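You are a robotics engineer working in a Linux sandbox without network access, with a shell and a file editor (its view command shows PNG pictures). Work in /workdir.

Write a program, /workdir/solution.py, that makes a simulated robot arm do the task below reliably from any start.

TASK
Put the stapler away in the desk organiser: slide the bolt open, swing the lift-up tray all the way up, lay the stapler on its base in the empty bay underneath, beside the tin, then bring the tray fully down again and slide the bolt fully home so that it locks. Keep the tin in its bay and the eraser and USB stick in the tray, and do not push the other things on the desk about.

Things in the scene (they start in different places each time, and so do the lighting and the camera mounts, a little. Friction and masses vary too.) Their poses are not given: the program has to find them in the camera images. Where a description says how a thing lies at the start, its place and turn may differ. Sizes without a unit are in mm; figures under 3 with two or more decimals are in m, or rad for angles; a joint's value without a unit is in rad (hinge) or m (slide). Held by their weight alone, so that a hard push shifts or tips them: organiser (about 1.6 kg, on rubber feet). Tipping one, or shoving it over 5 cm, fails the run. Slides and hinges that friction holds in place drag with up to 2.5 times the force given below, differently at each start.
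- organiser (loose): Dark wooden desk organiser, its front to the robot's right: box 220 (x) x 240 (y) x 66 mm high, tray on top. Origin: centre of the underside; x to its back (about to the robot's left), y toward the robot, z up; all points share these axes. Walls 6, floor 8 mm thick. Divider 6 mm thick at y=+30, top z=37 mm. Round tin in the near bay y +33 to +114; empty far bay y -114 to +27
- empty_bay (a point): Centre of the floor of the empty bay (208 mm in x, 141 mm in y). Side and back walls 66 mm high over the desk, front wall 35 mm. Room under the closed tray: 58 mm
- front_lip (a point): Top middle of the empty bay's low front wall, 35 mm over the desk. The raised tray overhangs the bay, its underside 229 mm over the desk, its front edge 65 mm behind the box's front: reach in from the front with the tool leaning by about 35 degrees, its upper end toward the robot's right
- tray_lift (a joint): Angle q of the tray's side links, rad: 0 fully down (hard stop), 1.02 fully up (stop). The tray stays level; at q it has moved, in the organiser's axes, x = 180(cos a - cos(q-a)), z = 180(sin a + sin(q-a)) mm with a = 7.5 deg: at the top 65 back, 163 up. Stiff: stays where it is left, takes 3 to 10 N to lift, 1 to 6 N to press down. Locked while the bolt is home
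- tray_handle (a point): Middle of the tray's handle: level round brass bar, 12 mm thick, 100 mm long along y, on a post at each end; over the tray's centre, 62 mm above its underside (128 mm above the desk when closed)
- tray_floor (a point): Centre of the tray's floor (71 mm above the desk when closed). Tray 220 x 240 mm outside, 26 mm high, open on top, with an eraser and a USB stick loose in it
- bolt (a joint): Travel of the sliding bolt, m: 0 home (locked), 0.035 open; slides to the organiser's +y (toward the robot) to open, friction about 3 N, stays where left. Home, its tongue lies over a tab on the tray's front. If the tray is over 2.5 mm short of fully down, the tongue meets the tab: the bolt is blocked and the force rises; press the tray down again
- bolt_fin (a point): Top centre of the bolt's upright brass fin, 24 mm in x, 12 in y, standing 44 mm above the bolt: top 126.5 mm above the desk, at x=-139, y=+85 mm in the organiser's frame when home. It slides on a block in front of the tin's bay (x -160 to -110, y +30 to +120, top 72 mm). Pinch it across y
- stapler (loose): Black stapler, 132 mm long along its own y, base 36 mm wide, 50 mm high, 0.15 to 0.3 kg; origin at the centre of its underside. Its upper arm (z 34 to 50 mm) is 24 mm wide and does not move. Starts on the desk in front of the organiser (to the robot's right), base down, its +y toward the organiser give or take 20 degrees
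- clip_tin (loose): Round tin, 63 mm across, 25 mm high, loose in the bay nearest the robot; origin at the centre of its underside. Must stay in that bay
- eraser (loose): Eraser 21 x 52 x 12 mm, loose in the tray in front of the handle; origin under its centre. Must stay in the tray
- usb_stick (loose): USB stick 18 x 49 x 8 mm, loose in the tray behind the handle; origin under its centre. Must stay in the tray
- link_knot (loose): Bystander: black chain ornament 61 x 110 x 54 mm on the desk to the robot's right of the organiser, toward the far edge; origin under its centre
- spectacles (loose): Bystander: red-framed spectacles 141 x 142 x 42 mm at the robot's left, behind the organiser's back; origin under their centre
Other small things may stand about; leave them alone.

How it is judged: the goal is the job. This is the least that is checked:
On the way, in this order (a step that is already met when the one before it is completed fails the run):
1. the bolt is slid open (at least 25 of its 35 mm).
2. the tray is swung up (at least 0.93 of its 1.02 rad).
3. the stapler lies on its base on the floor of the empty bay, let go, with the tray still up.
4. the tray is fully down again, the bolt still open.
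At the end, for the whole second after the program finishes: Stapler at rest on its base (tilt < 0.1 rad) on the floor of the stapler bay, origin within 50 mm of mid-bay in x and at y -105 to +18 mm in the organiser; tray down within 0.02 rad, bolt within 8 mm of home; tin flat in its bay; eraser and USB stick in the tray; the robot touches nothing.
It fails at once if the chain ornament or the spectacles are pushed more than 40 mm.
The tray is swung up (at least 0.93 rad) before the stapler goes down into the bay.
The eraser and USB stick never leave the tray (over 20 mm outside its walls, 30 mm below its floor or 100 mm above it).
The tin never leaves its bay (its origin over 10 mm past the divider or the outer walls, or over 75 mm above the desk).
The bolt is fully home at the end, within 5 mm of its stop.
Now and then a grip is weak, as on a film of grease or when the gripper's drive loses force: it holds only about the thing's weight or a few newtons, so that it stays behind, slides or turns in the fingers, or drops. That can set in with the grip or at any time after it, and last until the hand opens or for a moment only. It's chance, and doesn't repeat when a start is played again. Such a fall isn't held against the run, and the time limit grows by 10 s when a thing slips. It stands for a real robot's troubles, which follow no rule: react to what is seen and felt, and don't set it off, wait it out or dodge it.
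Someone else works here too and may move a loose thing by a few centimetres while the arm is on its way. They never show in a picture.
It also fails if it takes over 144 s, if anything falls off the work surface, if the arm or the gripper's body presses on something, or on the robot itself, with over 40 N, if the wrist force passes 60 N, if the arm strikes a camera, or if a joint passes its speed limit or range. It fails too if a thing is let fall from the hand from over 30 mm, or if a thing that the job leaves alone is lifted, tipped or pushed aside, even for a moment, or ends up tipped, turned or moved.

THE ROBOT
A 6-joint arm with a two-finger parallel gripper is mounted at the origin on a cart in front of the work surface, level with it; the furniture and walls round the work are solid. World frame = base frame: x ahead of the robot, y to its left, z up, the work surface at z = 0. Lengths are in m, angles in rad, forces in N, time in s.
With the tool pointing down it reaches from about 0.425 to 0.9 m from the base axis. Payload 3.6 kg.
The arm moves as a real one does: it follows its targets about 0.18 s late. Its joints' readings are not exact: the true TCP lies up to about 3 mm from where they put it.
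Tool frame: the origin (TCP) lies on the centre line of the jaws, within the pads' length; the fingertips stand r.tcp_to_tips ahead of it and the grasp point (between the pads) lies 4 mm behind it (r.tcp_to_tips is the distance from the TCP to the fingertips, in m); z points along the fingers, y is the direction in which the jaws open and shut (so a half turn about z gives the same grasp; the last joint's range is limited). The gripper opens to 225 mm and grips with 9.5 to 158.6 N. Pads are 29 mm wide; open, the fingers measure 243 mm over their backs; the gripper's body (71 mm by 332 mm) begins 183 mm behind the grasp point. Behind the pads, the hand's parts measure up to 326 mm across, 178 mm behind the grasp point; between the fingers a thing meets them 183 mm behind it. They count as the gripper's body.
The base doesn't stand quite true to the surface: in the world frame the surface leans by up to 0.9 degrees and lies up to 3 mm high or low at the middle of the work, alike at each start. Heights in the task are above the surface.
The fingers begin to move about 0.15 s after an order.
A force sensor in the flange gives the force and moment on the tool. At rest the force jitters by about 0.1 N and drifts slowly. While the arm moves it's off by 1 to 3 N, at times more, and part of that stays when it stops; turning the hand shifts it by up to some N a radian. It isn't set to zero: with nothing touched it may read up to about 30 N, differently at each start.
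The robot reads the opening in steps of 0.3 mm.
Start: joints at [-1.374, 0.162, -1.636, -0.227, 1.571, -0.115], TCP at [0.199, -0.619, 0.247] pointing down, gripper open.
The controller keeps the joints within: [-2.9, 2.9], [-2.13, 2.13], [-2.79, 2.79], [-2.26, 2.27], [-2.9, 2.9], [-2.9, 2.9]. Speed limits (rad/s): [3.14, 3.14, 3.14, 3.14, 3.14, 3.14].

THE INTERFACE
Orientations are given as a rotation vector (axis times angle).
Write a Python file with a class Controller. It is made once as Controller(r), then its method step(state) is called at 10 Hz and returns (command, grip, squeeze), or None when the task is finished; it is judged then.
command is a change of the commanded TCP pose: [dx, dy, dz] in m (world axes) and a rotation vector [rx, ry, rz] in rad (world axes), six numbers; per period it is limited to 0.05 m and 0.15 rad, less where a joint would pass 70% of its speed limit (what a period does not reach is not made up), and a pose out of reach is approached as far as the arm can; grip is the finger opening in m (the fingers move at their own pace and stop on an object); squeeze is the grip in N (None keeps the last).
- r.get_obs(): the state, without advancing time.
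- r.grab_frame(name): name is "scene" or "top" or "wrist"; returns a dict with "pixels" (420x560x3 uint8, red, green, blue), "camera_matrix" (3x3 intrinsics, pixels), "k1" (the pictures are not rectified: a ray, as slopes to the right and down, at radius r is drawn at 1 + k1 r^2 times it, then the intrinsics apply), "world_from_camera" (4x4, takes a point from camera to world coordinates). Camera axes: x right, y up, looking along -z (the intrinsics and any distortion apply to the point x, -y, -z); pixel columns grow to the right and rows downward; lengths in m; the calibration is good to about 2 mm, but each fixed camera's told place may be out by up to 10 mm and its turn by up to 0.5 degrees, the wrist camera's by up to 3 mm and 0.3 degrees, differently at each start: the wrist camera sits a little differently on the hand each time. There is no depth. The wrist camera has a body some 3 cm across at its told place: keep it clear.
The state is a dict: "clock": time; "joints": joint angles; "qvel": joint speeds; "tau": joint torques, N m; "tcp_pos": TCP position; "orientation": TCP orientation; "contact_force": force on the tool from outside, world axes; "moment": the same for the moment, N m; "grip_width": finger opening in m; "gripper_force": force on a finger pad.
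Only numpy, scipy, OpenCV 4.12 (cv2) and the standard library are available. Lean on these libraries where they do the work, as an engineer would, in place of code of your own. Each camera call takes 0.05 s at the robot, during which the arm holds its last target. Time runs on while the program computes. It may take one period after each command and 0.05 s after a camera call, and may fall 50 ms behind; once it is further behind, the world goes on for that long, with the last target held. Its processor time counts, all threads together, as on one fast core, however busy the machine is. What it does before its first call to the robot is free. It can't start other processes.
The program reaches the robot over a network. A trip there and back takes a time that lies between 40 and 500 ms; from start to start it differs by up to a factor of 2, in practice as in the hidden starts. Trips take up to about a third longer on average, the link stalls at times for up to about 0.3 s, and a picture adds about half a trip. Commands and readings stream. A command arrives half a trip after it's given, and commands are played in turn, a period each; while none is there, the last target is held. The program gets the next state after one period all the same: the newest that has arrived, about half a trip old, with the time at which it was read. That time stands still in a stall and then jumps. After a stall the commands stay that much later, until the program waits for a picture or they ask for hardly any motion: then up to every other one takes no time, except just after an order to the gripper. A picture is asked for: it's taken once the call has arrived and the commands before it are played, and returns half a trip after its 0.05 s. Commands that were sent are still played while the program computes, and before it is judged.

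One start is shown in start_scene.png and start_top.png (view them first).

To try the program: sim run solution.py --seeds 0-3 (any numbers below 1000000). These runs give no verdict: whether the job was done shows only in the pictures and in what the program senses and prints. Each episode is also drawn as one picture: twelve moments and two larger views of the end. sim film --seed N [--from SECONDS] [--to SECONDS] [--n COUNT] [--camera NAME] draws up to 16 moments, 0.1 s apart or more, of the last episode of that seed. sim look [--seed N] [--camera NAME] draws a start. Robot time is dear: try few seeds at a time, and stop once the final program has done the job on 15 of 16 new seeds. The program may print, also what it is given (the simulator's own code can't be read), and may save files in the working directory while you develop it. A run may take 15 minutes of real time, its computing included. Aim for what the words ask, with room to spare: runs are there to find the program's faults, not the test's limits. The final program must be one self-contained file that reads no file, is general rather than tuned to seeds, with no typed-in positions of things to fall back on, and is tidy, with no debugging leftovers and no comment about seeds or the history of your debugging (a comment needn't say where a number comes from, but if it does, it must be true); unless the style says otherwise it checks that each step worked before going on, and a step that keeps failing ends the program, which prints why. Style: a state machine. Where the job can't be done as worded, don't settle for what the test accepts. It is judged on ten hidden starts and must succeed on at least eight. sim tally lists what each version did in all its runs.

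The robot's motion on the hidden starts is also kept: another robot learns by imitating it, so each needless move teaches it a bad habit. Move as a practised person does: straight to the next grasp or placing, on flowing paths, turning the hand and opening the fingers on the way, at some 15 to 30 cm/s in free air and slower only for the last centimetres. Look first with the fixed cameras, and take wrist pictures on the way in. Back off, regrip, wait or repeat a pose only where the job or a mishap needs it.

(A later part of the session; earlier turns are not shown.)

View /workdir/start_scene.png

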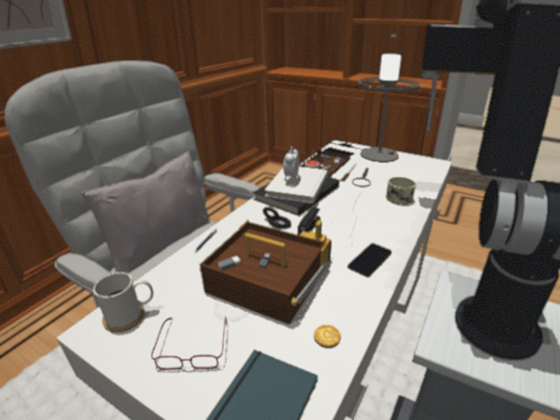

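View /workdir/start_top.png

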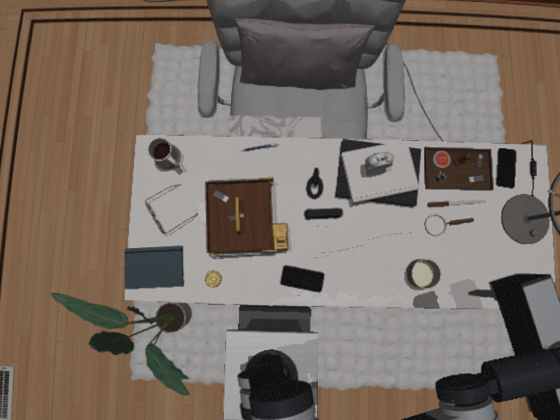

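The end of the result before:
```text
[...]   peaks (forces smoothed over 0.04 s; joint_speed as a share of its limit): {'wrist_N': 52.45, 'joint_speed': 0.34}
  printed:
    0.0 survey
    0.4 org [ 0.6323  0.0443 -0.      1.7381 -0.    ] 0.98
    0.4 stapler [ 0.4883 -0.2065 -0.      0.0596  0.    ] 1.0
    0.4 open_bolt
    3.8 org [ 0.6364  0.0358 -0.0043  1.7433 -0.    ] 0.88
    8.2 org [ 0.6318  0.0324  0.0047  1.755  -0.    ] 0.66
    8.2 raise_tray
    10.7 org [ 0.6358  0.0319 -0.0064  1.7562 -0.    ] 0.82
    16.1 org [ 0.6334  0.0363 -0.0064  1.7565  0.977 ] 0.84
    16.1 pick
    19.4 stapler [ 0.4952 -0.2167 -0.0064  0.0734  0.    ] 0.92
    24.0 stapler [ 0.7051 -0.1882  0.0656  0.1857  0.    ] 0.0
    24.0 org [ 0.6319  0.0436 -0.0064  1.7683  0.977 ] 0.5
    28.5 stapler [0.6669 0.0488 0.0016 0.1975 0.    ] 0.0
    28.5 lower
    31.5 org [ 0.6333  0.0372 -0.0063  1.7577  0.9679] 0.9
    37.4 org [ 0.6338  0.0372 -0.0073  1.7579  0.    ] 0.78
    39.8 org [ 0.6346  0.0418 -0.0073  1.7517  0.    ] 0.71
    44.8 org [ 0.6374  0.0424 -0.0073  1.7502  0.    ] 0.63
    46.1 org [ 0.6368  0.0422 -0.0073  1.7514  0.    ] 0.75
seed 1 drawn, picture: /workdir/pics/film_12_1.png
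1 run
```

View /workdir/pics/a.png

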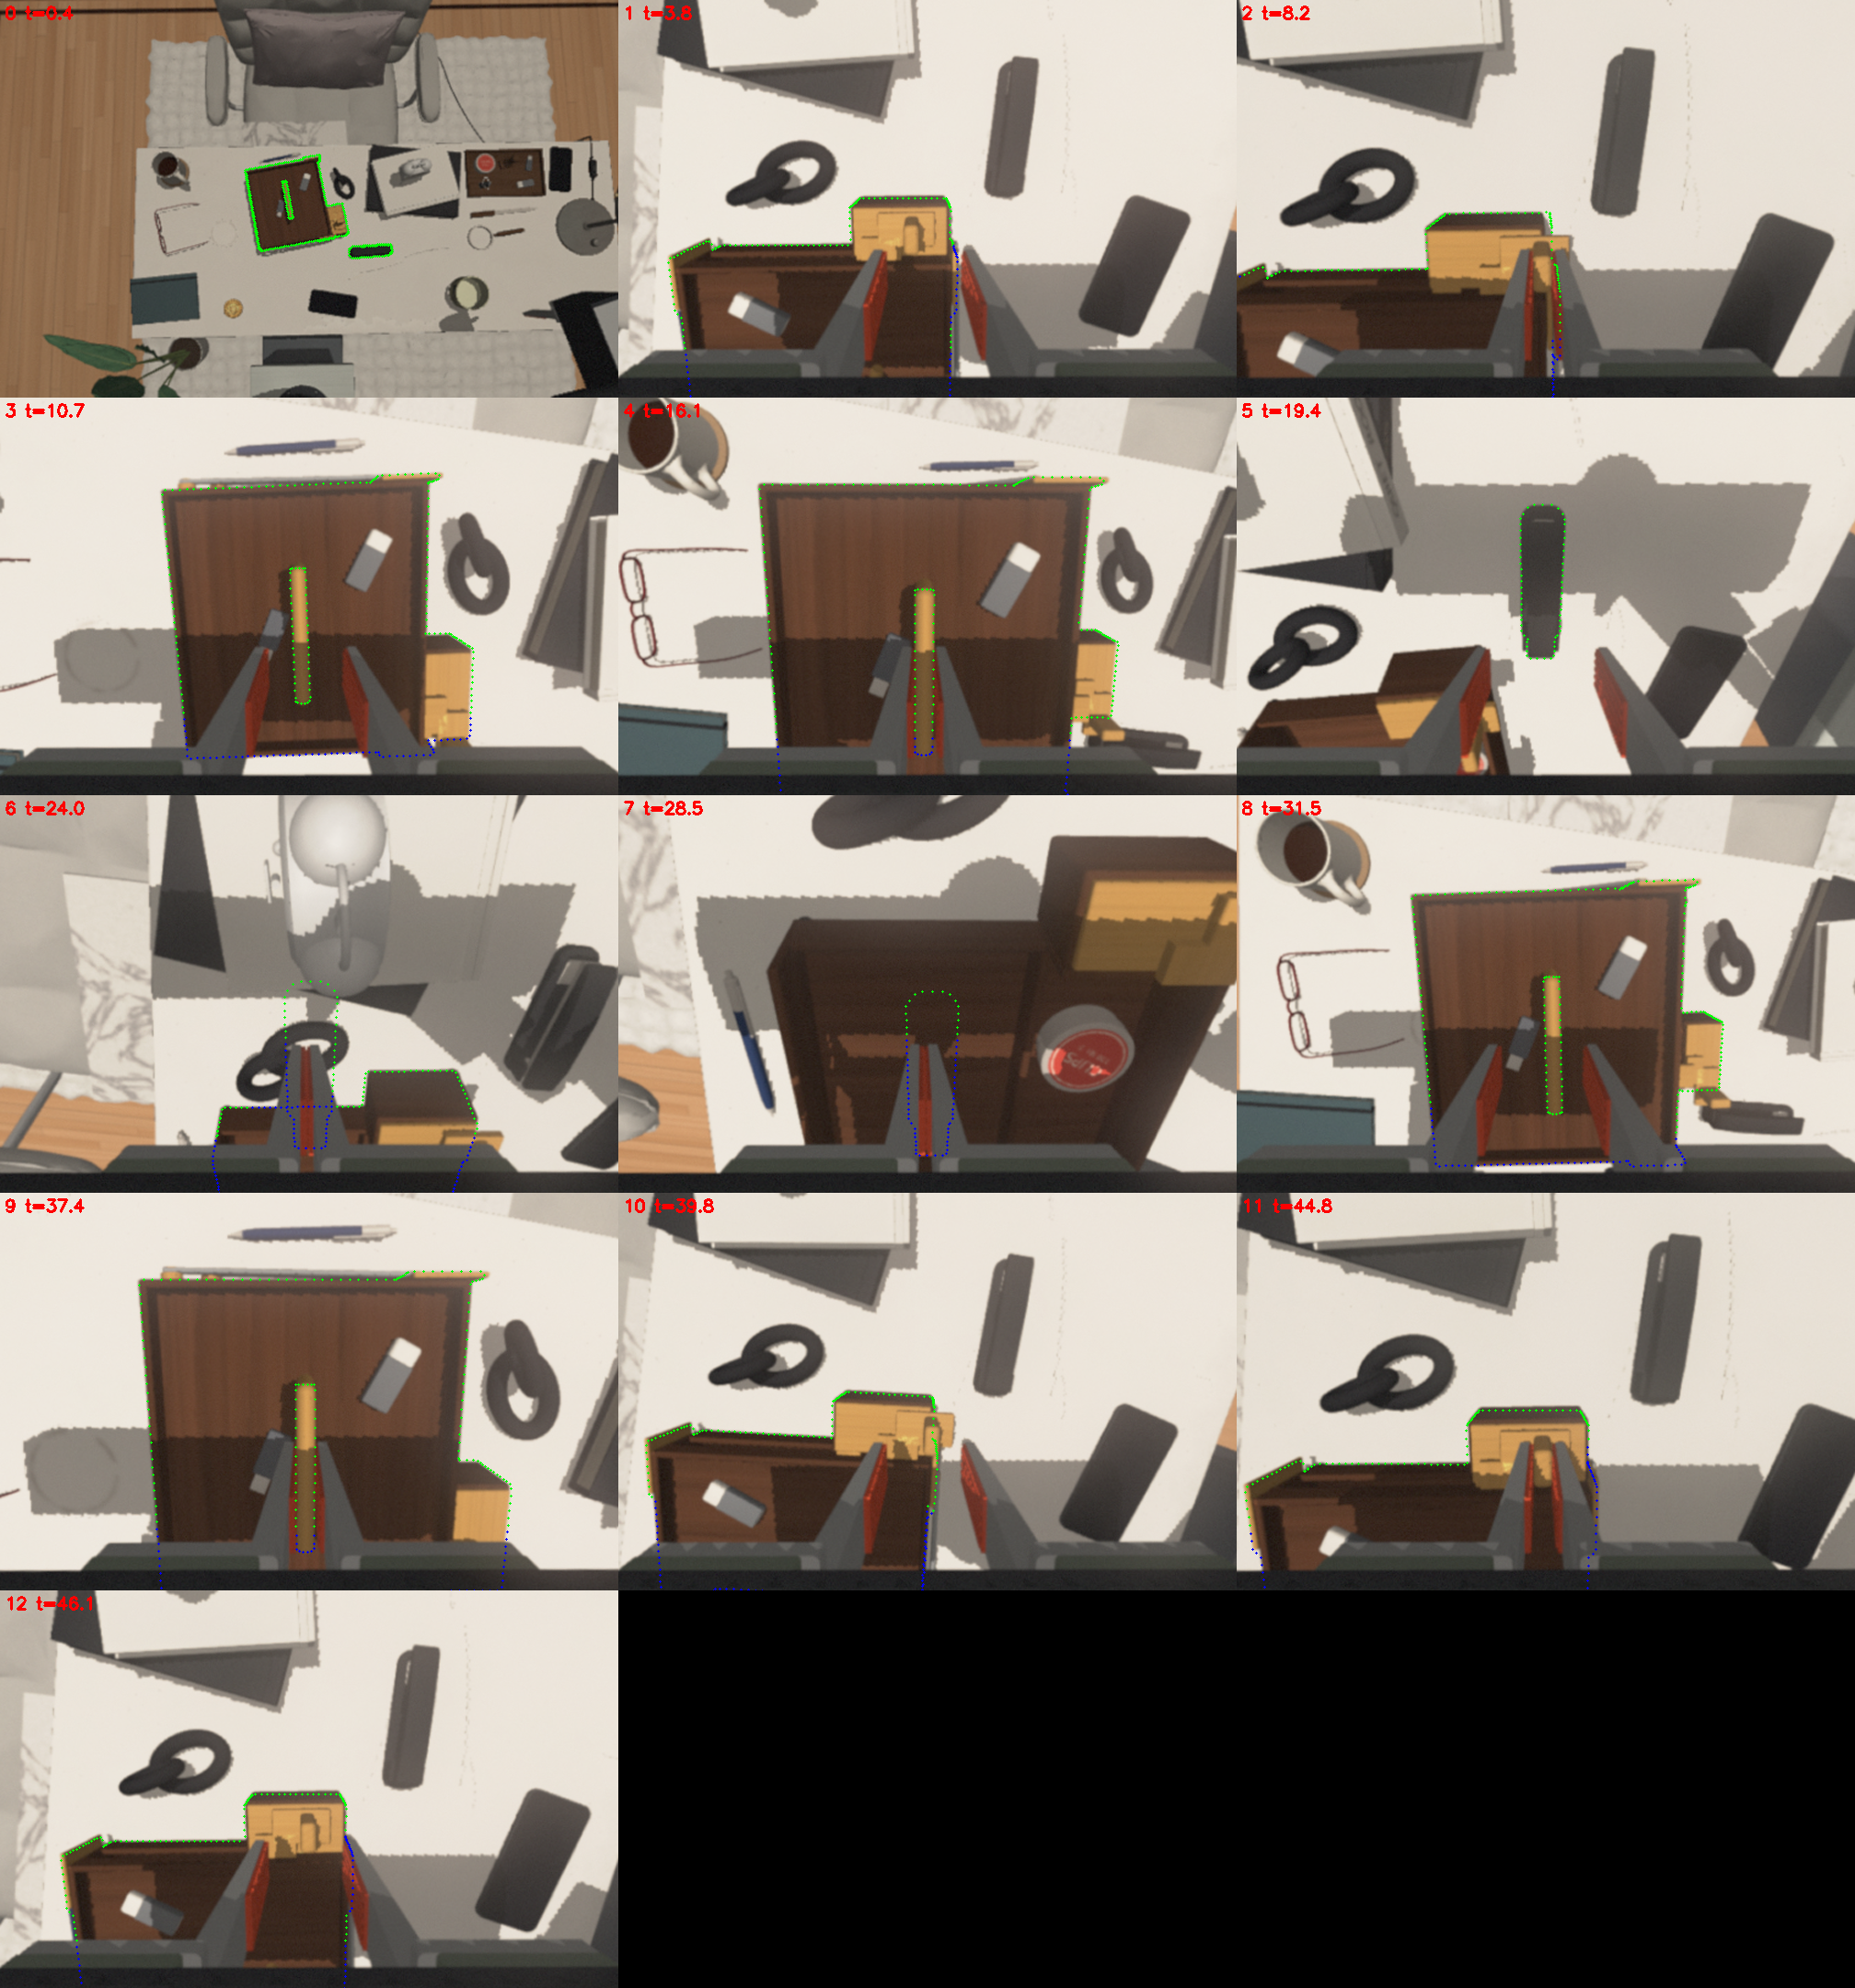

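```bash
cd /workdir; python3 -c "
exec(open('dev/an.py').read()); trace(1,3.7,8.4);print(); trace(1,11.5,16.3);print(); trace(1,20,23)"
```

```bash
cd /workdir; python3 -c "
exec(open('dev/an.py').read()); trace(1,26,28.3,2);print(); trace(1,32.3,38);print(); trace(1,40.5,45)"
```

```text
4.03 [ 573.  -109.5  166.6] [ 571.2 -107.3  176.9] [  1.1 -13.   -5.6] [ 0.02 -0.01  0.03] 0.05 50.1 0.0
4.12 [ 574.4 -112.   155.6] [ 571.4 -107.3  176.9] [  0.9 -13.   -5.7] [ 0.02 -0.05  0.03] 0.05 50.1 0.0
4.22 [ 575.7 -114.3  143. ] [ 571.5 -107.2  176.9] [  1.1 -13.   -5.8] [ 0.03 -0.    0.05] 0.05 50.1 0.0
4.33 [ 576.4 -115.6  132.4] [ 571.7 -107.3  176.9] [  0.7 -12.9  -5.4] [0.01 0.02 0.04] 0.05 50.1 0.0
4.43 [ 576.5 -115.7  124.1] [ 573.1 -107.7  176.7] [  0.3 -12.9  -5.1] [0.05 0.08 0.04] 0.05 50.1 0.0
4.53 [ 576.5 -115.7  116.2] [ 576.9 -109.   175.2] [  2.3 -12.9  -1.9] [ 0.   -0.09  0.04] 0.05 50.1 0.0
4.63 [ 576.5 -115.7  109.9] [ 577.6 -109.6  166.4] [  3.2 -12.2  -4. ] [ 0.09 -0.01  0.04] 0.05 50.1 0.0
4.73 [ 576.5 -115.7  106. ] [ 577.8 -111.4  154.4] [  2.  -12.9  -4.5] [0.   0.   0.08] 0.05 50.1 0.0
4.82 [ 576.5 -115.7  104.3] [ 578.5 -112.8  145.1] [  1.5 -13.   -5.7] [-0.02 -0.04  0.06] 0.05 50.1 0.0
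4.92 [ 576.5 -115.7  104.2] [ 579.  -113.9  134.3] [  1.3 -12.7  -5.9] [ 0.02 -0.05  0.04] 0.05 50.1 0.0
5.03 [ 576.5 -115.7  104.2] [ 578.6 -114.6  125.1] [  1.4 -13.4  -5.3] [ 0.01 -0.02  0.05] 0.0 50.1 0.0
5.12 [ 576.5 -115.7  104.2] [ 577.8 -115.1  117.2] [  1.9 -13.3  -5.4] [-0.01 -0.    0.06] 0.0 50.1 0.0
5.22 [ 576.5 -115.7  104.2] [ 577.2 -115.5  111.3] [  1.7 -12.2  -5.6] [-0.01 -0.01  0.05] 0.0 50.1 0.0
5.33 [ 576.5 -115.7  104.2] [ 576.9 -115.8  107.6] [  0.9 -13.   -5.3] [-0.    0.01  0.05] 0.0 50.1 0.0
5.43 [ 576.5 -115.7  104.2] [ 576.8 -115.9  105.7] [  1.6 -13.1  -5.6] [ 0.01 -0.01  0.07] 0.0 50.1 0.0
5.53 [ 576.5 -115.7  104.2] [ 576.7 -116.   105.3] [  1.5 -12.7  -4.6] [0.04 0.01 0.04] 0.0 49.0 0.0
5.62 [ 576.5 -115.7  104.2] [ 576.7 -116.   105. ] [  1.3 -12.4  -4.6] [0.04 0.02 0.04] 0.0 38.5 0.0
5.72 [ 576.5 -115.7  104.2] [ 576.7 -116.   104.9] [  1.2 -12.5  -4.6] [0.05 0.03 0.05] 0.0 25.5 0.0
5.83 [ 575.8 -115.8  104.2] [ 576.3 -116.4  104.7] [-11.7 -16.8   1.7] [-0.81  3.76  0.1 ] 0.0 12.2 7.2
5.93 [ 573.7 -116.2  104.2] [ 576.4 -116.4  104.7] [  0.1 -12.   -0.1] [0.32 0.31 0.38] 0.0 11.9 39.9
6.03 [ 570.2 -116.8  104.2] [ 576.4 -116.4  104.8] [ -0.2 -12.2  -0.6] [0.29 0.28 0.41] 0.0 11.9 39.9
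6.13 [ 565.4 -117.7  104.2] [ 576.3 -116.4  104.7] [  0.1 -12.   -0.3] [0.29 0.29 0.42] 0.0 11.9 39.9
6.22 [ 560.5 -118.5  104.2] [ 576.4 -116.4  104.8] [  0.1 -12.1  -0.4] [0.28 0.31 0.41] 0.0 11.9 39.9
6.33 [ 555.6 -119.4  104.2] [ 576.4 -116.4  104.7] [  0.2 -12.2  -0.3] [0.29 0.27 0.41] 0.0 11.9 39.9
6.42 [ 550.6 -120.2  104.2] [ 576.2 -116.5  104.5] [ 3.6 -9.4  9.4] [ 1.12 -0.86  0.43] 0.0 11.9 40.0
6.53 [ 546.4 -121.   104.2] [ 575.3 -116.8  104.2] [ 5.3 -8.9 16.7] [ 1.53 -1.17  0.42] 0.0 11.9 39.9
6.62 [ 543.6 -121.5  104.2] [ 572.1 -117.4  104.2] [ 5.1 -8.2 17.1] [ 1.59 -1.13  0.43] 0.0 11.9 39.9
6.72 [ 542.2 -121.7  104.2] [ 567.7 -118.1  104.1] [ 4.4 -9.3 17.3] [ 1.58 -1.12  0.43] 0.0 11.9 39.9
6.83 [ 542.  -121.7  104.2] [ 562.5 -119.   104.1] [ 4.3 -8.  15.1] [ 1.59 -1.11  0.42] 0.0 11.9 39.9
6.93 [ 542.  -121.7  104.2] [ 557.6 -119.9  104.1] [ 3.6 -8.3 16. ] [ 1.55 -1.12  0.44] 0.0 11.9 39.9
7.03 [ 542.  -121.7  104.2] [ 553.4 -120.6  104. ] [ 4.1 -8.8 16. ] [ 1.53 -1.12  0.43] 0.0 11.9 39.9
7.12 [ 542.  -121.7  104.2] [ 549.5 -121.3  103.9] [ 3.7 -8.2 16.2] [ 1.48 -1.07  0.45] 0.0 11.9 39.9
7.22 [ 542.  -121.7  104.2] [ 546.8 -121.7  103.9] [ 3.9 -9.3 15.1] [ 1.45 -1.08  0.42] 0.0 11.9 40.0
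7.33 [ 542.  -121.7  104.2] [ 545.4 -122.   103.9] [ 3.9 -9.  15.7] [ 1.43 -1.07  0.41] 0.0 11.9 40.0
7.42 [ 542.  -121.7  104.2] [ 544.9 -122.1  103.9] [ 4.  -9.  15.7] [ 1.45 -1.09  0.41] 0.0 11.9 40.0
7.53 [ 542.  -121.7  104.2] [ 544.7 -122.1  103.9] [ 4.1 -8.9 15.5] [ 1.44 -1.09  0.43] 0.05 11.9 40.0
7.63 [ 541.9 -121.9  106.8] [ 544.7 -122.1  103.9] [ 4.2 -8.7 15.8] [ 1.46 -1.08  0.42] 0.05 11.9 40.0
8.31 [ 541.6 -122.5  114.5] [ 542.7 -122.   103.2] [  1.3 -12.6  -5.1] [-0.01 -0.03  0.05] 0.05 46.5 0.0
8.40 [ 541.  -123.4  127.3] [ 542.9 -122.1  104.1] [  1.7 -12.9  -5.1] [ 0.02 -0.01  0.04] 0.05 49.6 0.0

11.53 [635.8  31.9 112.5] [635.7  31.8 161. ] [ 3.4 -6.8 -5.4] [-0.07  0.11 -0.08] 0.05 50.1 0.0
11.64 [635.8  31.9 111.6] [636.2  31.8 148.3] [ 3.3 -6.5 -5.5] [-0.06  0.07 -0.08] 0.05 50.1 0.0
11.73 [635.8  31.9 111.6] [636.6  31.7 138.9] [ 3.9 -6.3 -5.5] [-0.06  0.08 -0.09] 0.0 50.1 0.0
11.84 [635.8  31.9 111.6] [636.5  31.7 129.2] [ 3.3 -6.1 -4.5] [-0.06  0.07 -0.1 ] 0.0 50.1 0.0
11.93 [635.8  31.9 111.6] [636.2  31.7 122.4] [ 4.  -6.  -5.1] [-0.04  0.09 -0.09] 0.0 50.1 0.0
12.03 [635.8  31.9 111.6] [636.   31.7 117.1] [ 4.2 -5.9 -5.7] [-0.05  0.09 -0.09] 0.0 50.1 0.0
12.14 [635.8  31.9 111.6] [635.9  31.7 113.9] [ 3.6 -5.2 -5.8] [-0.06  0.1  -0.09] 0.0 50.1 0.0
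12.23 [635.8  31.9 111.6] [635.9  31.8 112.9] [ 3.3 -5.  -5.2] [-0.03  0.11 -0.1 ] 0.0 49.0 0.0
12.33 [635.8  31.9 111.6] [636.   31.7 112.5] [ 3.6 -5.5 -5. ] [-0.05  0.09 -0.09] 0.0 38.5 0.0
12.44 [635.8  31.9 111.6] [635.9  31.8 112.3] [ 3.6 -5.4 -4.8] [-0.02  0.1  -0.08] 0.0 24.4 0.0
12.53 [635.8  31.9 111.6] [635.9  31.2 112.2] [  5.9 -16.4  -6.7] [-3.3  -0.81 -0.09] 0.0 11.9 4.7
12.64 [635.8  31.7 113.3] [635.9  31.1 112.2] [ 4.  -6.3 -5.6] [-0.19 -0.08 -0.11] 0.0 11.1 40.0
12.73 [635.9  31.3 118.4] [635.9  31.1 112.2] [ 3.9 -5.8 -5.5] [-0.2  -0.09 -0.11] 0.0 11.1 40.0
12.84 [636.  31. 127.] [635.9  31.1 112.2] [ 4.1 -5.7 -5.8] [-0.2  -0.1  -0.12] 0.0 11.1 40.0
12.93 [636.   30.9 138.5] [635.9  31.1 112.2] [ 3.9 -5.7 -5.7] [-0.2 -0.1 -0.1] 0.0 11.1 40.0
13.03 [635.9  31.5 150.5] [635.9  31.1 112.2] [ 4.1 -5.7 -5.6] [-0.21 -0.09 -0.11] 0.0 11.1 40.0
13.14 [635.6  32.9 162.3] [635.9  31.2 112.2] [ 4.1 -6.7 -5.5] [-0.53 -0.11 -0.11] 0.0 11.1 40.0
13.24 [635.2  35.1 174.1] [635.   31.3 111.9] [12.7 -7.2 -4.3] [-0.75 -2.85 -0.09] 0.0 11.1 40.0
13.34 [634.6  38.  185.7] [631.7  31.8 113.7] [  7.8  -6.9 -15.6] [-0.46 -1.36 -0.09] 0.0 11.1 40.0
13.44 [634.   41.7 197.1] [631.5  31.8 122.8] [  0.1 -10.4 -14.1] [-1.4   0.61 -0.07] 0.0 11.1 40.0
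13.53 [633.1  46.1 208.1] [632.3  31.8 133.1] [ -0.4  -7.7 -13.1] [-0.7   1.29 -0.12] 0.0 11.1 40.0
13.63 [632.2  51.3 218.9] [632.4  32.  145.8] [ -0.6  -5.8 -12.7] [ 0.08  1.46 -0.1 ] 0.0 11.1 40.0
13.74 [631.1  57.1 229.3] [632.4  32.9 158.6] [  0.9  -4.3 -11.9] [ 0.64  1.17 -0.13] 0.0 11.1 40.0
13.83 [629.8  63.6 239.3] [632.1  34.5 169.2] [  0.5  -5.3 -13.6] [ 0.24  1.29 -0.19] 0.0 11.1 40.0
13.94 [628.5  70.7 248.8] [631.6  37.3 181.6] [ -1.5  -8.  -12.2] [-0.93  1.57 -0.2 ] 0.0 11.1 40.0
14.04 [627.1  78.1 257.5] [631.2  40.9 193.1] [ -0.1  -9.9 -10.8] [-1.19  1.28 -0.18] 0.0 11.1 40.0
14.13 [626.   84.3 264.1] [630.7  44.8 203.4] [  0.3 -10.2 -11.1] [-1.46  1.12 -0.2 ] 0.0 11.1 40.0
14.24 [625.1  89.  268.7] [629.9  50.4 215.1] [  0.4 -11.   -9.2] [-1.72  0.95 -0.19] 0.0 11.1 40.0
14.34 [624.5  91.9 271.4] [629.1  56.2 225.6] [  0.5 -11.4  -9.2] [-1.89  0.82 -0.2 ] 0.0 11.1 40.0
14.43 [624.2  93.8 273.1] [628.2  62.1 234.8] [  1.1 -11.   -9.8] [-2.01  0.74 -0.17] 0.0 11.1 40.0
14.54 [623.9  95.1 274.2] [627.   69.6 245. ] [  1.4 -10.9  -8.7] [-2.05  0.73 -0.2 ] 0.0 11.1 40.0
14.63 [623.8  95.7 274.8] [626.   75.8 252.6] [  1.4 -11.1  -7.9] [-2.09  0.8  -0.2 ] 0.0 11.1 40.0
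14.74 [623.8  95.8 274.8] [624.9  81.9 259.5] [  0.8 -12.   -6.9] [-2.12  0.92 -0.19] 0.0 11.1 40.0
14.84 [623.8  95.8 274.8] [624.2  86.2 263.9] [  1.  -11.3  -6.5] [-2.15  0.93 -0.2 ] 0.0 11.1 40.0
14.94 [623.8  95.8 274.8] [623.6  89.2 266.8] [  0.3 -12.3  -7.2] [-2.19  0.9  -0.2 ] 0.0 11.1 40.0
15.04 [623.8  95.8 274.8] [623.3  91.1 268.7] [  1.  -12.3  -6.7] [-2.23  0.92 -0.19] 0.0 11.1 40.0
15.13 [623.8  95.8 274.8] [623.1  92.3 269.8] [  0.7 -12.5  -6.4] [-2.22  0.91 -0.21] 0.0 11.1 40.0
15.23 [623.8  95.8 274.8] [623.   93.  270.4] [  0.7 -12.2  -6.7] [-2.23  0.91 -0.2 ] 0.0 11.1 40.0
15.33 [623.8  95.8 274.8] [622.9  93.2 270.5] [  0.9 -12.4  -7. ] [-2.25  0.9  -0.2 ] 0.0 11.1 40.0
15.43 [623.8  95.8 274.8] [622.9  93.3 270.6] [  1.  -12.5  -6.6] [-2.24  0.88 -0.18] 0.05 11.1 40.0
15.53 [623.7  96.  277.4] [622.9  93.4 270.6] [  1.  -12.4  -7. ] [-2.26  0.86 -0.2 ] 0.05 11.1 40.0
16.17 [623.3  96.7 285.1] [623.8  95.1 273.6] [ 3.4 -5.7 -5.3] [-0.08  0.09 -0.09] 0.05 40.2 0.0
16.27 [622.7  97.8 297.8] [623.7  95.6 274.4] [ 3.3 -5.3 -5.7] [-0.07  0.1  -0.08] 0.05 48.8 0.0

20.09 [ 496.1 -229.7   41.6] [ 492.5 -223.4   96.5] [  0.3 -13.7  -7.3] [-1.59 -0.13  0.06] 0.07 70.1 0.0
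20.19 [ 496.1 -229.7   36.7] [ 494.4 -225.5   85.6] [  0.6 -13.7  -6.6] [-1.68 -0.15  0.05] 0.07 70.1 0.0
20.28 [ 496.1 -229.7   34.1] [ 495.8 -227.1   75.3] [  0.8 -14.1  -8.2] [-1.72 -0.18  0.05] 0.07 70.1 0.0
20.39 [ 496.1 -229.7   33.6] [ 496.3 -228.7   64.3] [  1.5 -15.2  -7.7] [-1.7  -0.18  0.05] 0.07 70.1 0.0
20.48 [ 496.1 -229.7   33.6] [ 496.4 -229.3   56.2] [  1.4 -14.5  -8.8] [-1.69 -0.18  0.05] 0.0 70.1 0.0
20.59 [ 496.1 -229.7   33.6] [ 496.4 -229.7   47.8] [  0.9 -15.4  -8.1] [-1.69 -0.18  0.06] 0.0 70.1 0.0
20.68 [ 496.1 -229.7   33.6] [ 496.3 -229.8   42.1] [  0.7 -14.7  -7.6] [-1.68 -0.17  0.05] 0.0 70.1 0.0
20.78 [ 496.1 -229.7   33.6] [ 496.2 -229.8   37.7] [  1.1 -14.8  -8. ] [-1.71 -0.17  0.05] 0.0 70.1 0.0
20.88 [ 496.1 -229.7   33.6] [ 496.2 -229.9   35.5] [  0.7 -15.   -8.3] [-1.66 -0.17  0.06] 0.0 70.1 0.0
20.98 [ 496.1 -229.7   33.6] [ 496.2 -230.    34.6] [  1.3 -14.2  -7.5] [-1.62 -0.16  0.04] 0.0 68.4 0.0
21.09 [ 496.1 -229.7   33.6] [ 496.3 -230.    34.4] [  1.4 -14.2  -7.4] [-1.62 -0.14  0.05] 0.0 56.5 0.0
21.19 [ 496.1 -229.7   33.6] [ 496.3 -230.    34.3] [  1.4 -14.1  -7.3] [-1.61 -0.17  0.05] 0.0 43.2 0.0
21.28 [ 496.1 -229.7   33.6] [ 496.3 -230.    34.3] [  1.5 -14.2  -7.3] [-1.62 -0.17  0.04] 0.0 30.7 0.0
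21.38 [ 496.3 -230.6   36. ] [ 496.1 -230.1   34.2] [  1.5 -14.4  -7.3] [-1.71 -0.24 -0.  ] 0.0 23.8 39.9
21.48 [ 496.8 -233.2   43.3] [ 496.1 -230.1   34.2] [  1.2 -14.4  -6.9] [-1.57 -0.19  0.05] 0.0 23.8 39.9
21.59 [ 497.6 -237.6   55.3] [ 496.1 -230.1   34.2] [  2.1 -14.3  -7.7] [-1.64 -0.51 -0.06] 0.0 23.8 10.9
21.69 [ 498.7 -243.6   71.6] [ 496.1 -230.    34.2] [  1.7 -14.1  -7.6] [-1.64 -0.44 -0.04] 0.0 24.1 9.4
21.79 [ 501.1 -249.    87.1] [ 496.2 -230.1   34.2] [  1.9 -14.2  -7.8] [-1.65 -0.43 -0.05] 0.0 24.1 9.4
21.88 [ 508.1 -251.6   98.1] [ 496.1 -230.2   34.2] [  1.5 -13.5  -7.6] [-1.38 -0.37 -0.02] 0.0 24.1 9.4
21.99 [ 519.6 -251.2  104.2] [ 494.  -229.2   34.7] [  0.3 -13.7 -12.2] [-1.78 -0.19  0.08] 0.0 23.8 9.4
22.08 [ 535.8 -248.   105.6] [ 493.8 -231.6   41.5] [  0.8 -13.2 -10.7] [-1.69  0.02  0.19] 0.0 23.8 9.4
22.18 [ 553.3 -243.9  105.6] [ 495.4 -236.4   52.9] [  0.6 -13.  -10. ] [-1.64 -0.02  0.13] 0.0 22.7 8.7
22.29 [ 570.8 -239.8  105.6] [ 498.  -243.1   69.9] [  0.7 -14.4  -7.5] [-1.67 -0.07  0.11] 0.0 2.5 0.0
22.39 [ 588.4 -235.7  105.6] [ 502.2 -247.9   83.1] [  0.6 -13.5  -7.3] [-1.53 -0.13  0.09] 0.0 0.6 0.0
22.49 [ 605.9 -231.6  105.6] [ 509.4 -252.2   94.8] [ -1.5 -16.1  -4.5] [-1.58  0.06  0.15] 0.0 0.6 0.0
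22.58 [ 623.4 -227.5  105.6] [ 520.3 -253.6  101.9] [  1.6 -14.3  -5.2] [-1.62 -0.05  0.1 ] 0.0 0.6 0.0
22.68 [ 640.9 -223.4  105.6] [ 534.5 -251.9  104.5] [  1.  -16.1  -6.4] [-1.65 -0.09  0.09] 0.0 0.6 0.0
22.79 [ 658.5 -219.3  105.6] [ 552.5 -248.1  105.4] [  0.3 -14.2  -7.9] [-1.61 -0.17  0.04] 0.0 0.6 0.0
22.88 [ 676.  -215.2  105.6] [ 568.3 -244.6  105.7] [  1.  -14.   -7.9] [-1.61 -0.22  0.03] 0.0 0.6 0.0
22.99 [ 693.3 -211.1  105.6] [ 587.3 -240.4  105.8] [  2.4 -14.1  -7.1] [-1.63 -0.21  0.04] 0.0 0.6 0.0
```

```text
26.18 [677.4  20.   47. ] [678.8  17.6  85. ] [  1.7 -13.4  -6.4] [-1.46 -0.28  0.06] 0.0 0.6 0.0
26.37 [677.4  20.   44. ] [678.4  19.   70.2] [  1.3 -13.8  -8.4] [-1.61 -0.32  0.04] 0.0 0.6 0.0
26.57 [677.4  20.   41. ] [677.6  19.5  54.9] [  1.6 -14.   -9. ] [-1.65 -0.36  0.05] 0.0 0.6 0.0
26.77 [677.4  20.   39. ] [677.5  19.6  48.1] [  1.7 -14.4  -7.2] [-1.65 -0.36  0.05] 0.0 0.6 0.0
26.98 [677.4  20.   38.6] [677.5  19.7  44.3] [  1.6 -13.9  -7.5] [-1.62 -0.36  0.03] 0.0 0.6 0.0
27.18 [677.4  20.   38.6] [677.5  19.7  41.4] [  1.9 -14.1  -7.7] [-1.63 -0.34  0.04] 0.0 0.6 0.0
27.38 [677.4  20.   38.6] [677.4  19.7  39.6] [  1.7 -14.   -7.8] [-1.62 -0.34  0.05] 0.0 0.6 0.0
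27.57 [677.4  20.   38.6] [677.6  19.9  39.3] [  1.9 -14.   -7.8] [-1.62 -0.34  0.04] 0.0 0.6 0.0
27.77 [677.4  20.   38.6] [677.5  19.9  39.2] [  1.7 -14.   -7.7] [-1.63 -0.36  0.03] 0.0 0.6 0.0
27.98 [677.7  18.8  40.9] [677.5  19.9  39.2] [  1.8 -14.   -7.7] [-1.63 -0.36  0.03] 0.055 0.6 0.0

32.33 [622.5  94.1 269.5] [621.1 100.3 313.5] [ 3.6 -5.6 -5. ] [-0.07  0.08 -0.08] 0.055 55.1 0.0
32.43 [622.5  94.1 268.8] [621.8  97.  304.3] [ 3.1 -5.  -6.5] [-0.13  0.1  -0.09] 0.055 55.1 0.0
32.53 [622.5  94.1 268.8] [622.3  95.2 295.3] [ 3.4 -6.1 -5.8] [-0.11  0.11 -0.08] 0.0 55.1 0.0
32.63 [622.5  94.1 268.8] [622.4  94.4 286.4] [ 3.5 -5.6 -6.1] [-0.08  0.09 -0.09] 0.0 55.1 0.0
32.73 [622.5  94.1 268.8] [622.5  94.1 279.6] [ 3.7 -5.9 -5.4] [-0.07  0.08 -0.08] 0.0 55.1 0.0
32.83 [622.5  94.1 268.8] [622.5  94.  274.2] [ 3.9 -5.7 -6.1] [-0.06  0.08 -0.08] 0.0 55.1 0.0
32.93 [622.5  94.1 268.8] [622.5  93.9 271.1] [ 3.5 -5.5 -5. ] [-0.06  0.09 -0.09] 0.0 55.1 0.0
33.02 [622.5  94.1 268.8] [622.6  93.8 270.1] [ 3.2 -4.9 -5. ] [-0.02  0.09 -0.09] 0.0 54.0 0.0
33.12 [622.5  94.1 268.8] [622.6  93.7 269.7] [ 3.1 -5.3 -5. ] [-0.04  0.09 -0.1 ] 0.0 43.5 0.0
33.23 [622.5  94.1 268.8] [622.6  93.7 269.5] [ 3.2 -5.4 -4.7] [-0.01  0.1  -0.09] 0.0 30.5 0.0
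33.33 [622.5  94.1 268.8] [622.6  93.6 269.5] [ 3.4 -5.3 -4.7] [-0.03  0.1  -0.09] 0.0 16.9 0.0
33.43 [622.8  92.9 267.7] [622.7  93.1 269.4] [ 3.7 -6.8 -4.6] [-0.36  0.01 -0.13] 0.0 10.8 39.8
33.52 [623.4  89.4 264. ] [622.7  93.1 269.5] [ 3.6 -6.5 -4.7] [-0.38  0.03 -0.14] 0.0 10.8 39.8
33.62 [624.5  83.6 257.7] [622.7  93.1 269.5] [ 3.6 -6.7 -4.6] [-0.36  0.01 -0.14] 0.0 10.8 39.8
33.73 [625.9  76.2 249. ] [622.7  93.1 269.5] [ 3.8 -6.7 -4.6] [-0.37  0.01 -0.14] 0.0 10.8 39.8
33.83 [627.3  69.  239.5] [622.7  93.1 269.5] [ 3.6 -6.7 -4.8] [-0.36  0.03 -0.17] 0.0 10.8 39.8
33.92 [628.5  62.5 229.6] [622.8  92.8 269.2] [ 2.7 -4.4 -2.8] [ 0.26  0.26 -0.12] 0.0 10.8 39.8
34.03 [629.6  56.7 219.2] [623.3  90.5 267. ] [ 1.7 -6.7 -0.9] [-0.43  0.64 -0.14] 0.0 10.8 39.7
34.12 [630.6  51.5 208.4] [624.1  86.7 263.2] [ 0.9 -8.7  0.9] [-1.11  1.01 -0.13] 0.0 10.8 39.7
34.23 [631.4  47.1 197.3] [625.2  80.9 256.9] [ -1.8 -11.2   2.4] [-1.91  1.38 -0.14] 0.0 10.8 39.6
34.33 [632.1  43.4 186. ] [626.7  73.4 248. ] [ -1.2 -13.9   3. ] [-2.55  1.52 -0.14] 0.0 10.8 39.6
34.43 [632.7  40.4 174.4] [628.   66.5 238.7] [ -0.5 -14.7   1.9] [-2.99  1.49 -0.13] 0.0 10.8 39.7
34.52 [633.1  38.3 162.6] [629.   60.6 229.6] [  0.3 -14.6   2.6] [-3.3   1.45 -0.11] 0.0 10.8 39.7
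34.62 [633.4  36.8 150.7] [630.2  54.7 219.2] [  0.2 -16.6   3.6] [-3.57  1.29 -0.14] 0.0 10.8 39.7
34.73 [633.5  36.2 138.8] [631.1  49.5 208.4] [  0.2 -17.7   1.4] [-3.85  1.15 -0.11] 0.0 10.8 39.7
34.83 [633.5  36.2 128.6] [632.   44.6 196.3] [  0.6 -17.3   0. ] [-3.74  0.84 -0.12] 0.0 10.8 39.7
34.92 [633.4  36.4 121.3] [632.6  41.2 185.9] [  2.3 -17.8  -0.6] [-3.83  0.63 -0.12] 0.0 10.8 39.8
35.02 [633.4  36.7 117.1] [633.2  38.4 174.3] [  2.6 -17.9  -1.6] [-3.45  0.19 -0.13] 0.0 10.8 39.8
35.13 [633.4  36.9 115.3] [633.6  36.1 161.5] [  4.4 -16.1  -1.7] [-3.23 -0.15 -0.11] 0.0 10.8 39.8
35.23 [633.3  37.  113.9] [633.9  34.9 150.6] [  3.7 -15.5  -2.6] [-3.03 -0.47 -0.12] 0.0 10.8 39.8
35.33 [633.3  37.2 112.4] [634.   34.3 138.6] [  7.1 -14.1  -4.5] [-2.74 -0.98 -0.12] 0.0 10.8 39.9
35.43 [633.3  37.4 110.9] [634.   34.3 129.4] [  8.2 -10.1  -3.9] [-1.86 -1.37 -0.1 ] 0.0 10.8 39.9
35.53 [633.2  37.6 109.6] [634.   34.5 122.8] [ 9.2 -7.1 -4.7] [-0.36 -1.54 -0.1 ] 0.0 10.8 39.9
35.62 [633.2  37.7 108.7] [634.   34.8 119.1] [ 8.7 -6.3 -4.4] [-0.15 -1.65 -0.11] 0.0 10.8 39.9
35.73 [633.2  37.7 108.2] [634.   35.  116.4] [ 8.5 -5.4 -4. ] [ 0.08 -1.6  -0.11] 0.0 10.8 39.9
35.83 [633.2  37.7 108.1] [633.9  35.2 114.8] [ 8.5 -4.2 -3.8] [ 0.28 -1.54 -0.1 ] 0.0 10.8 39.9
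35.93 [633.2  37.7 108.1] [633.9  35.4 113.1] [ 8.4 -3.9 -3.3] [ 0.55 -1.52 -0.12] 0.0 10.8 39.9
36.02 [633.2  37.7 108.1] [633.9  35.5 111.7] [ 7.9 -3.4 -3.9] [ 0.72 -1.5  -0.11] 0.0 10.8 39.8
36.12 [633.2  37.7 108.1] [634.   35.7 110.6] [ 6.6 -2.9 -1.1] [ 0.94 -0.95 -0.12] 0.0 10.8 39.8
36.23 [633.2  37.7 108.1] [634.   35.8 109.9] [ 5.  -1.8  1.5] [ 1.25 -0.48 -0.09] 0.0 10.8 39.7
36.33 [633.2  37.7 108.1] [634.   35.8 109.6] [ 3.8 -1.7  3.2] [ 1.3  -0.05 -0.1 ] 0.0 10.8 39.6
36.43 [633.2  37.7 108.1] [634.   35.8 109.4] [ 3.5 -1.6  3.7] [ 1.34  0.07 -0.09] 0.0 10.8 39.6
36.52 [633.2  37.7 108.1] [634.   35.8 109.4] [ 3.3 -1.5  3.9] [ 1.35  0.14 -0.11] 0.0 10.8 39.6
36.62 [633.2  37.7 108.1] [634.   35.8 109.4] [ 3.1 -1.4  3.8] [ 1.35  0.14 -0.1 ] 0.0 10.8 39.6
36.73 [633.2  37.7 108.1] [634.   35.9 109.4] [ 3.2 -1.5  3.9] [ 1.37  0.16 -0.1 ] 0.05 10.8 39.6
36.83 [633.2  37.7 110.7] [634.   35.9 109.4] [ 3.1 -1.5  4.1] [ 1.34  0.16 -0.12] 0.05 10.8 39.6
37.46 [633.3  37.6 118.4] [633.1  36.3 108.1] [ 3.9 -5.9 -4.8] [-0.08  0.09 -0.07] 0.05 39.9 0.0
37.56 [633.5  37.5 131.2] [633.   37.  108.1] [ 3.7 -5.3 -5. ] [-0.06  0.09 -0.08] 0.05 48.5 0.0
37.67 [632.4  35.1 145.7] [633.   37.5 108.1] [ 3.7 -5.7 -5.3] [-0.06  0.09 -0.09] 0.05 49.9 0.0
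37.76 [629.1  29.1 155.9] [633.   37.8 108.1] [ 3.9 -5.9 -5.5] [-0.06  0.09 -0.08] 0.05 49.9 0.0
37.87 [623.5  19.4 161.2] [632.8  37.9 108. ] [ 4.9 -6.1 -3. ] [-0.06 -0.1  -0.1 ] 0.05 49.9 0.0
37.97 [616.1   6.5 162.3] [628.7  38.2 107. ] [  2.4  -5.6 -10. ] [-0.09  0.25 -0.09] 0.05 50.1 0.0

40.53 [ 541.6 -116.5  105.5] [ 541.1 -121.7  159.7] [  1.4 -12.6  -4.1] [ 0.01 -0.01  0.04] 0.05 50.1 0.0
40.64 [ 541.6 -116.5  102.2] [ 540.9 -120.8  148.2] [  1.3 -13.7  -6.2] [-0.01 -0.01  0.05] 0.05 50.1 0.0
40.73 [ 541.6 -116.5  101.2] [ 540.6 -119.9  138.3] [  1.7 -13.3  -6.7] [ 0.04 -0.02  0.04] 0.05 50.1 0.0
40.83 [ 541.6 -116.5  101.2] [ 540.6 -119.3  128.8] [  2.  -12.2  -5.2] [ 0.03 -0.03  0.06] 0.0 50.1 0.0
40.93 [ 541.6 -116.5  101.2] [ 540.9 -118.9  120.3] [  0.9 -13.4  -5. ] [ 0.01 -0.03  0.04] 0.0 50.1 0.0
41.04 [ 541.6 -116.5  101.2] [ 541.1 -118.2  112.2] [  1.9 -12.2  -5.2] [ 0.   -0.01  0.04] 0.0 50.1 0.0
41.13 [ 541.6 -116.5  101.2] [ 541.2 -117.6  107.2] [  2.2 -12.9  -5.4] [ 0.01 -0.01  0.05] 0.0 50.1 0.0
41.24 [ 541.6 -116.5  101.2] [ 541.4 -117.2  103.7] [  1.6 -13.1  -5.8] [ 0.01 -0.01  0.05] 0.0 50.1 0.0
41.33 [ 541.6 -116.5  101.2] [ 541.5 -117.   102.5] [  1.4 -12.3  -4.6] [0.05 0.01 0.04] 0.0 49.0 0.0
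41.44 [ 541.6 -116.5  101.2] [ 541.6 -116.9  102. ] [  1.3 -12.5  -4.3] [0.06 0.03 0.06] 0.0 37.4 0.0
41.52 [ 541.6 -116.5  101.2] [ 541.7 -116.9  101.9] [  1.1 -12.5  -4.5] [0.04 0.03 0.02] 0.0 26.6 0.0
41.63 [ 541.6 -116.5  101.2] [ 541.8 -116.8  101.9] [ 6.3 -9.9 -5.6] [ 0.61 -1.19  0.09] 0.0 11.9 3.3
41.73 [ 542.3 -116.4  101.2] [ 541.8 -116.8  101.8] [  2.8 -11.4  -5.6] [ 0.57 -0.8   0.25] 0.0 11.9 40.0
41.83 [ 544.4 -116.   101.2] [ 541.8 -116.8  101.8] [  2.9 -11.3  -5.3] [ 0.57 -0.81  0.24] 0.0 11.9 40.0
41.93 [ 547.9 -115.4  101.2] [ 541.8 -116.8  101.8] [  2.8 -11.4  -5.2] [ 0.57 -0.79  0.25] 0.0 11.9 40.0
42.02 [ 552.7 -114.5  101.2] [ 541.8 -116.8  101.8] [  2.8 -11.5  -5.3] [ 0.53 -0.8   0.24] 0.0 11.9 40.0
42.12 [ 557.6 -113.6  101.2] [ 541.8 -116.9  101.8] [  2.7 -11.6  -4.7] [ 0.5  -0.79  0.25] 0.0 11.9 40.0
42.23 [ 562.5 -112.7  101.2] [ 541.8 -116.9  101.7] [  1.6 -15.    3. ] [-0.42 -0.42  0.23] 0.0 11.9 40.0
42.33 [ 566.7 -111.9  101.2] [ 542.  -117.   101.2] [ -1.5 -16.8  19.6] [-1.2   0.75  0.22] 0.0 11.9 40.0
42.43 [ 570.  -111.3  101.2] [ 543.9 -116.7  101.2] [ -2.8 -16.7  21.8] [-1.09  0.88  0.25] 0.0 11.9 40.0
42.53 [ 572.2 -110.9  101.2] [ 547.6 -116.1  101.2] [ -2.2 -14.5  19.6] [-0.51  1.01  0.25] 0.0 11.9 40.0
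42.63 [ 573.7 -110.6  101.2] [ 552.3 -115.3  101.4] [ -3.  -13.9  17.4] [0.14 1.16 0.27] 0.0 11.9 40.0
42.74 [ 575.2 -110.4  101.2] [ 557.8 -114.3  101.4] [ -3.2 -10.7  15.2] [0.85 1.33 0.25] 0.0 11.9 40.0
42.84 [ 576.7 -110.1  101.2] [ 562.5 -113.5  101.5] [ -2.5 -12.4  15.3] [0.57 1.23 0.27] 0.0 11.9 40.0
42.93 [ 577.9 -109.9  101.2] [ 566.1 -112.9  101.5] [ -2.8 -12.4  14.9] [0.5  1.24 0.24] 0.0 11.9 40.0
43.03 [ 578.6 -109.7  101.2] [ 569.3 -112.3  101.5] [ -2.2 -12.9  15.8] [0.46 1.22 0.25] 0.0 11.9 40.0
43.14 [ 579.  -109.7  101.2] [ 571.7 -111.8  101.5] [ -3.  -12.4  15.5] [0.42 1.23 0.23] 0.0 11.9 40.0
43.24 [ 579.  -109.7  101.2] [ 573.6 -111.5  101.6] [ -3.  -12.6  15.2] [0.38 1.22 0.25] 0.0 11.9 40.0
43.33 [ 579.  -109.7  101.2] [ 574.8 -111.4  101.5] [-11.9 -15.4  21.7] [-0.66  4.41  0.26] 0.0 11.9 40.0
43.43 [ 579.  -109.7  101.2] [ 575.1 -111.7  101.2] [-24.9 -13.5  33.7] [0.1  8.82 0.24] 0.0 11.9 39.9
43.53 [ 579.  -109.7  101.2] [ 575.6 -111.9  101.1] [-28.4 -12.6  37.6] [0.21 9.86 0.26] 0.0 11.9 39.9
43.63 [ 579.  -109.7  101.2] [ 576.5 -111.9  101.2] [-25.  -14.8  33.6] [-0.35  9.06  0.37] 0.0 11.9 39.9
43.73 [ 579.  -109.7  101.2] [ 576.8 -112.   101.2] [-25.5 -14.6  33.3] [-0.25  9.2   0.41] 0.0 11.9 40.0
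43.83 [ 579.  -109.7  101.2] [ 577.  -112.   101.2] [-25.3 -14.4  33.2] [-0.3   9.17  0.42] 0.0 11.9 40.0
43.94 [ 579.  -109.7  101.2] [ 577.1 -112.   101.2] [-25.5 -14.6  33.5] [-0.3   9.18  0.43] 0.0 11.9 40.0
44.03 [ 579.  -109.7  101.2] [ 577.1 -112.   101.2] [-25.7 -14.7  33.4] [-0.29  9.23  0.44] 0.0 11.9 40.0
44.13 [ 579.  -109.7  101.2] [ 577.1 -112.   101.2] [-25.7 -14.6  33.2] [-0.29  9.26  0.42] 0.05 11.9 40.0
44.24 [ 579.  -109.7  103.8] [ 577.  -112.   101.2] [-25.6 -14.5  33.6] [-0.29  9.27  0.43] 0.05 11.9 40.0
44.86 [ 578.9 -109.7  111.5] [ 576.5 -110.3   99.4] [  2.  -14.1  -6.2] [-0.01 -0.05  0.07] 0.05 39.9 0.0
44.97 [ 578.9 -109.6  124.4] [ 577.7 -110.2  100.4] [  1.6 -13.4  -5.7] [ 0.02 -0.06  0.03] 0.05 48.8 0.0
```

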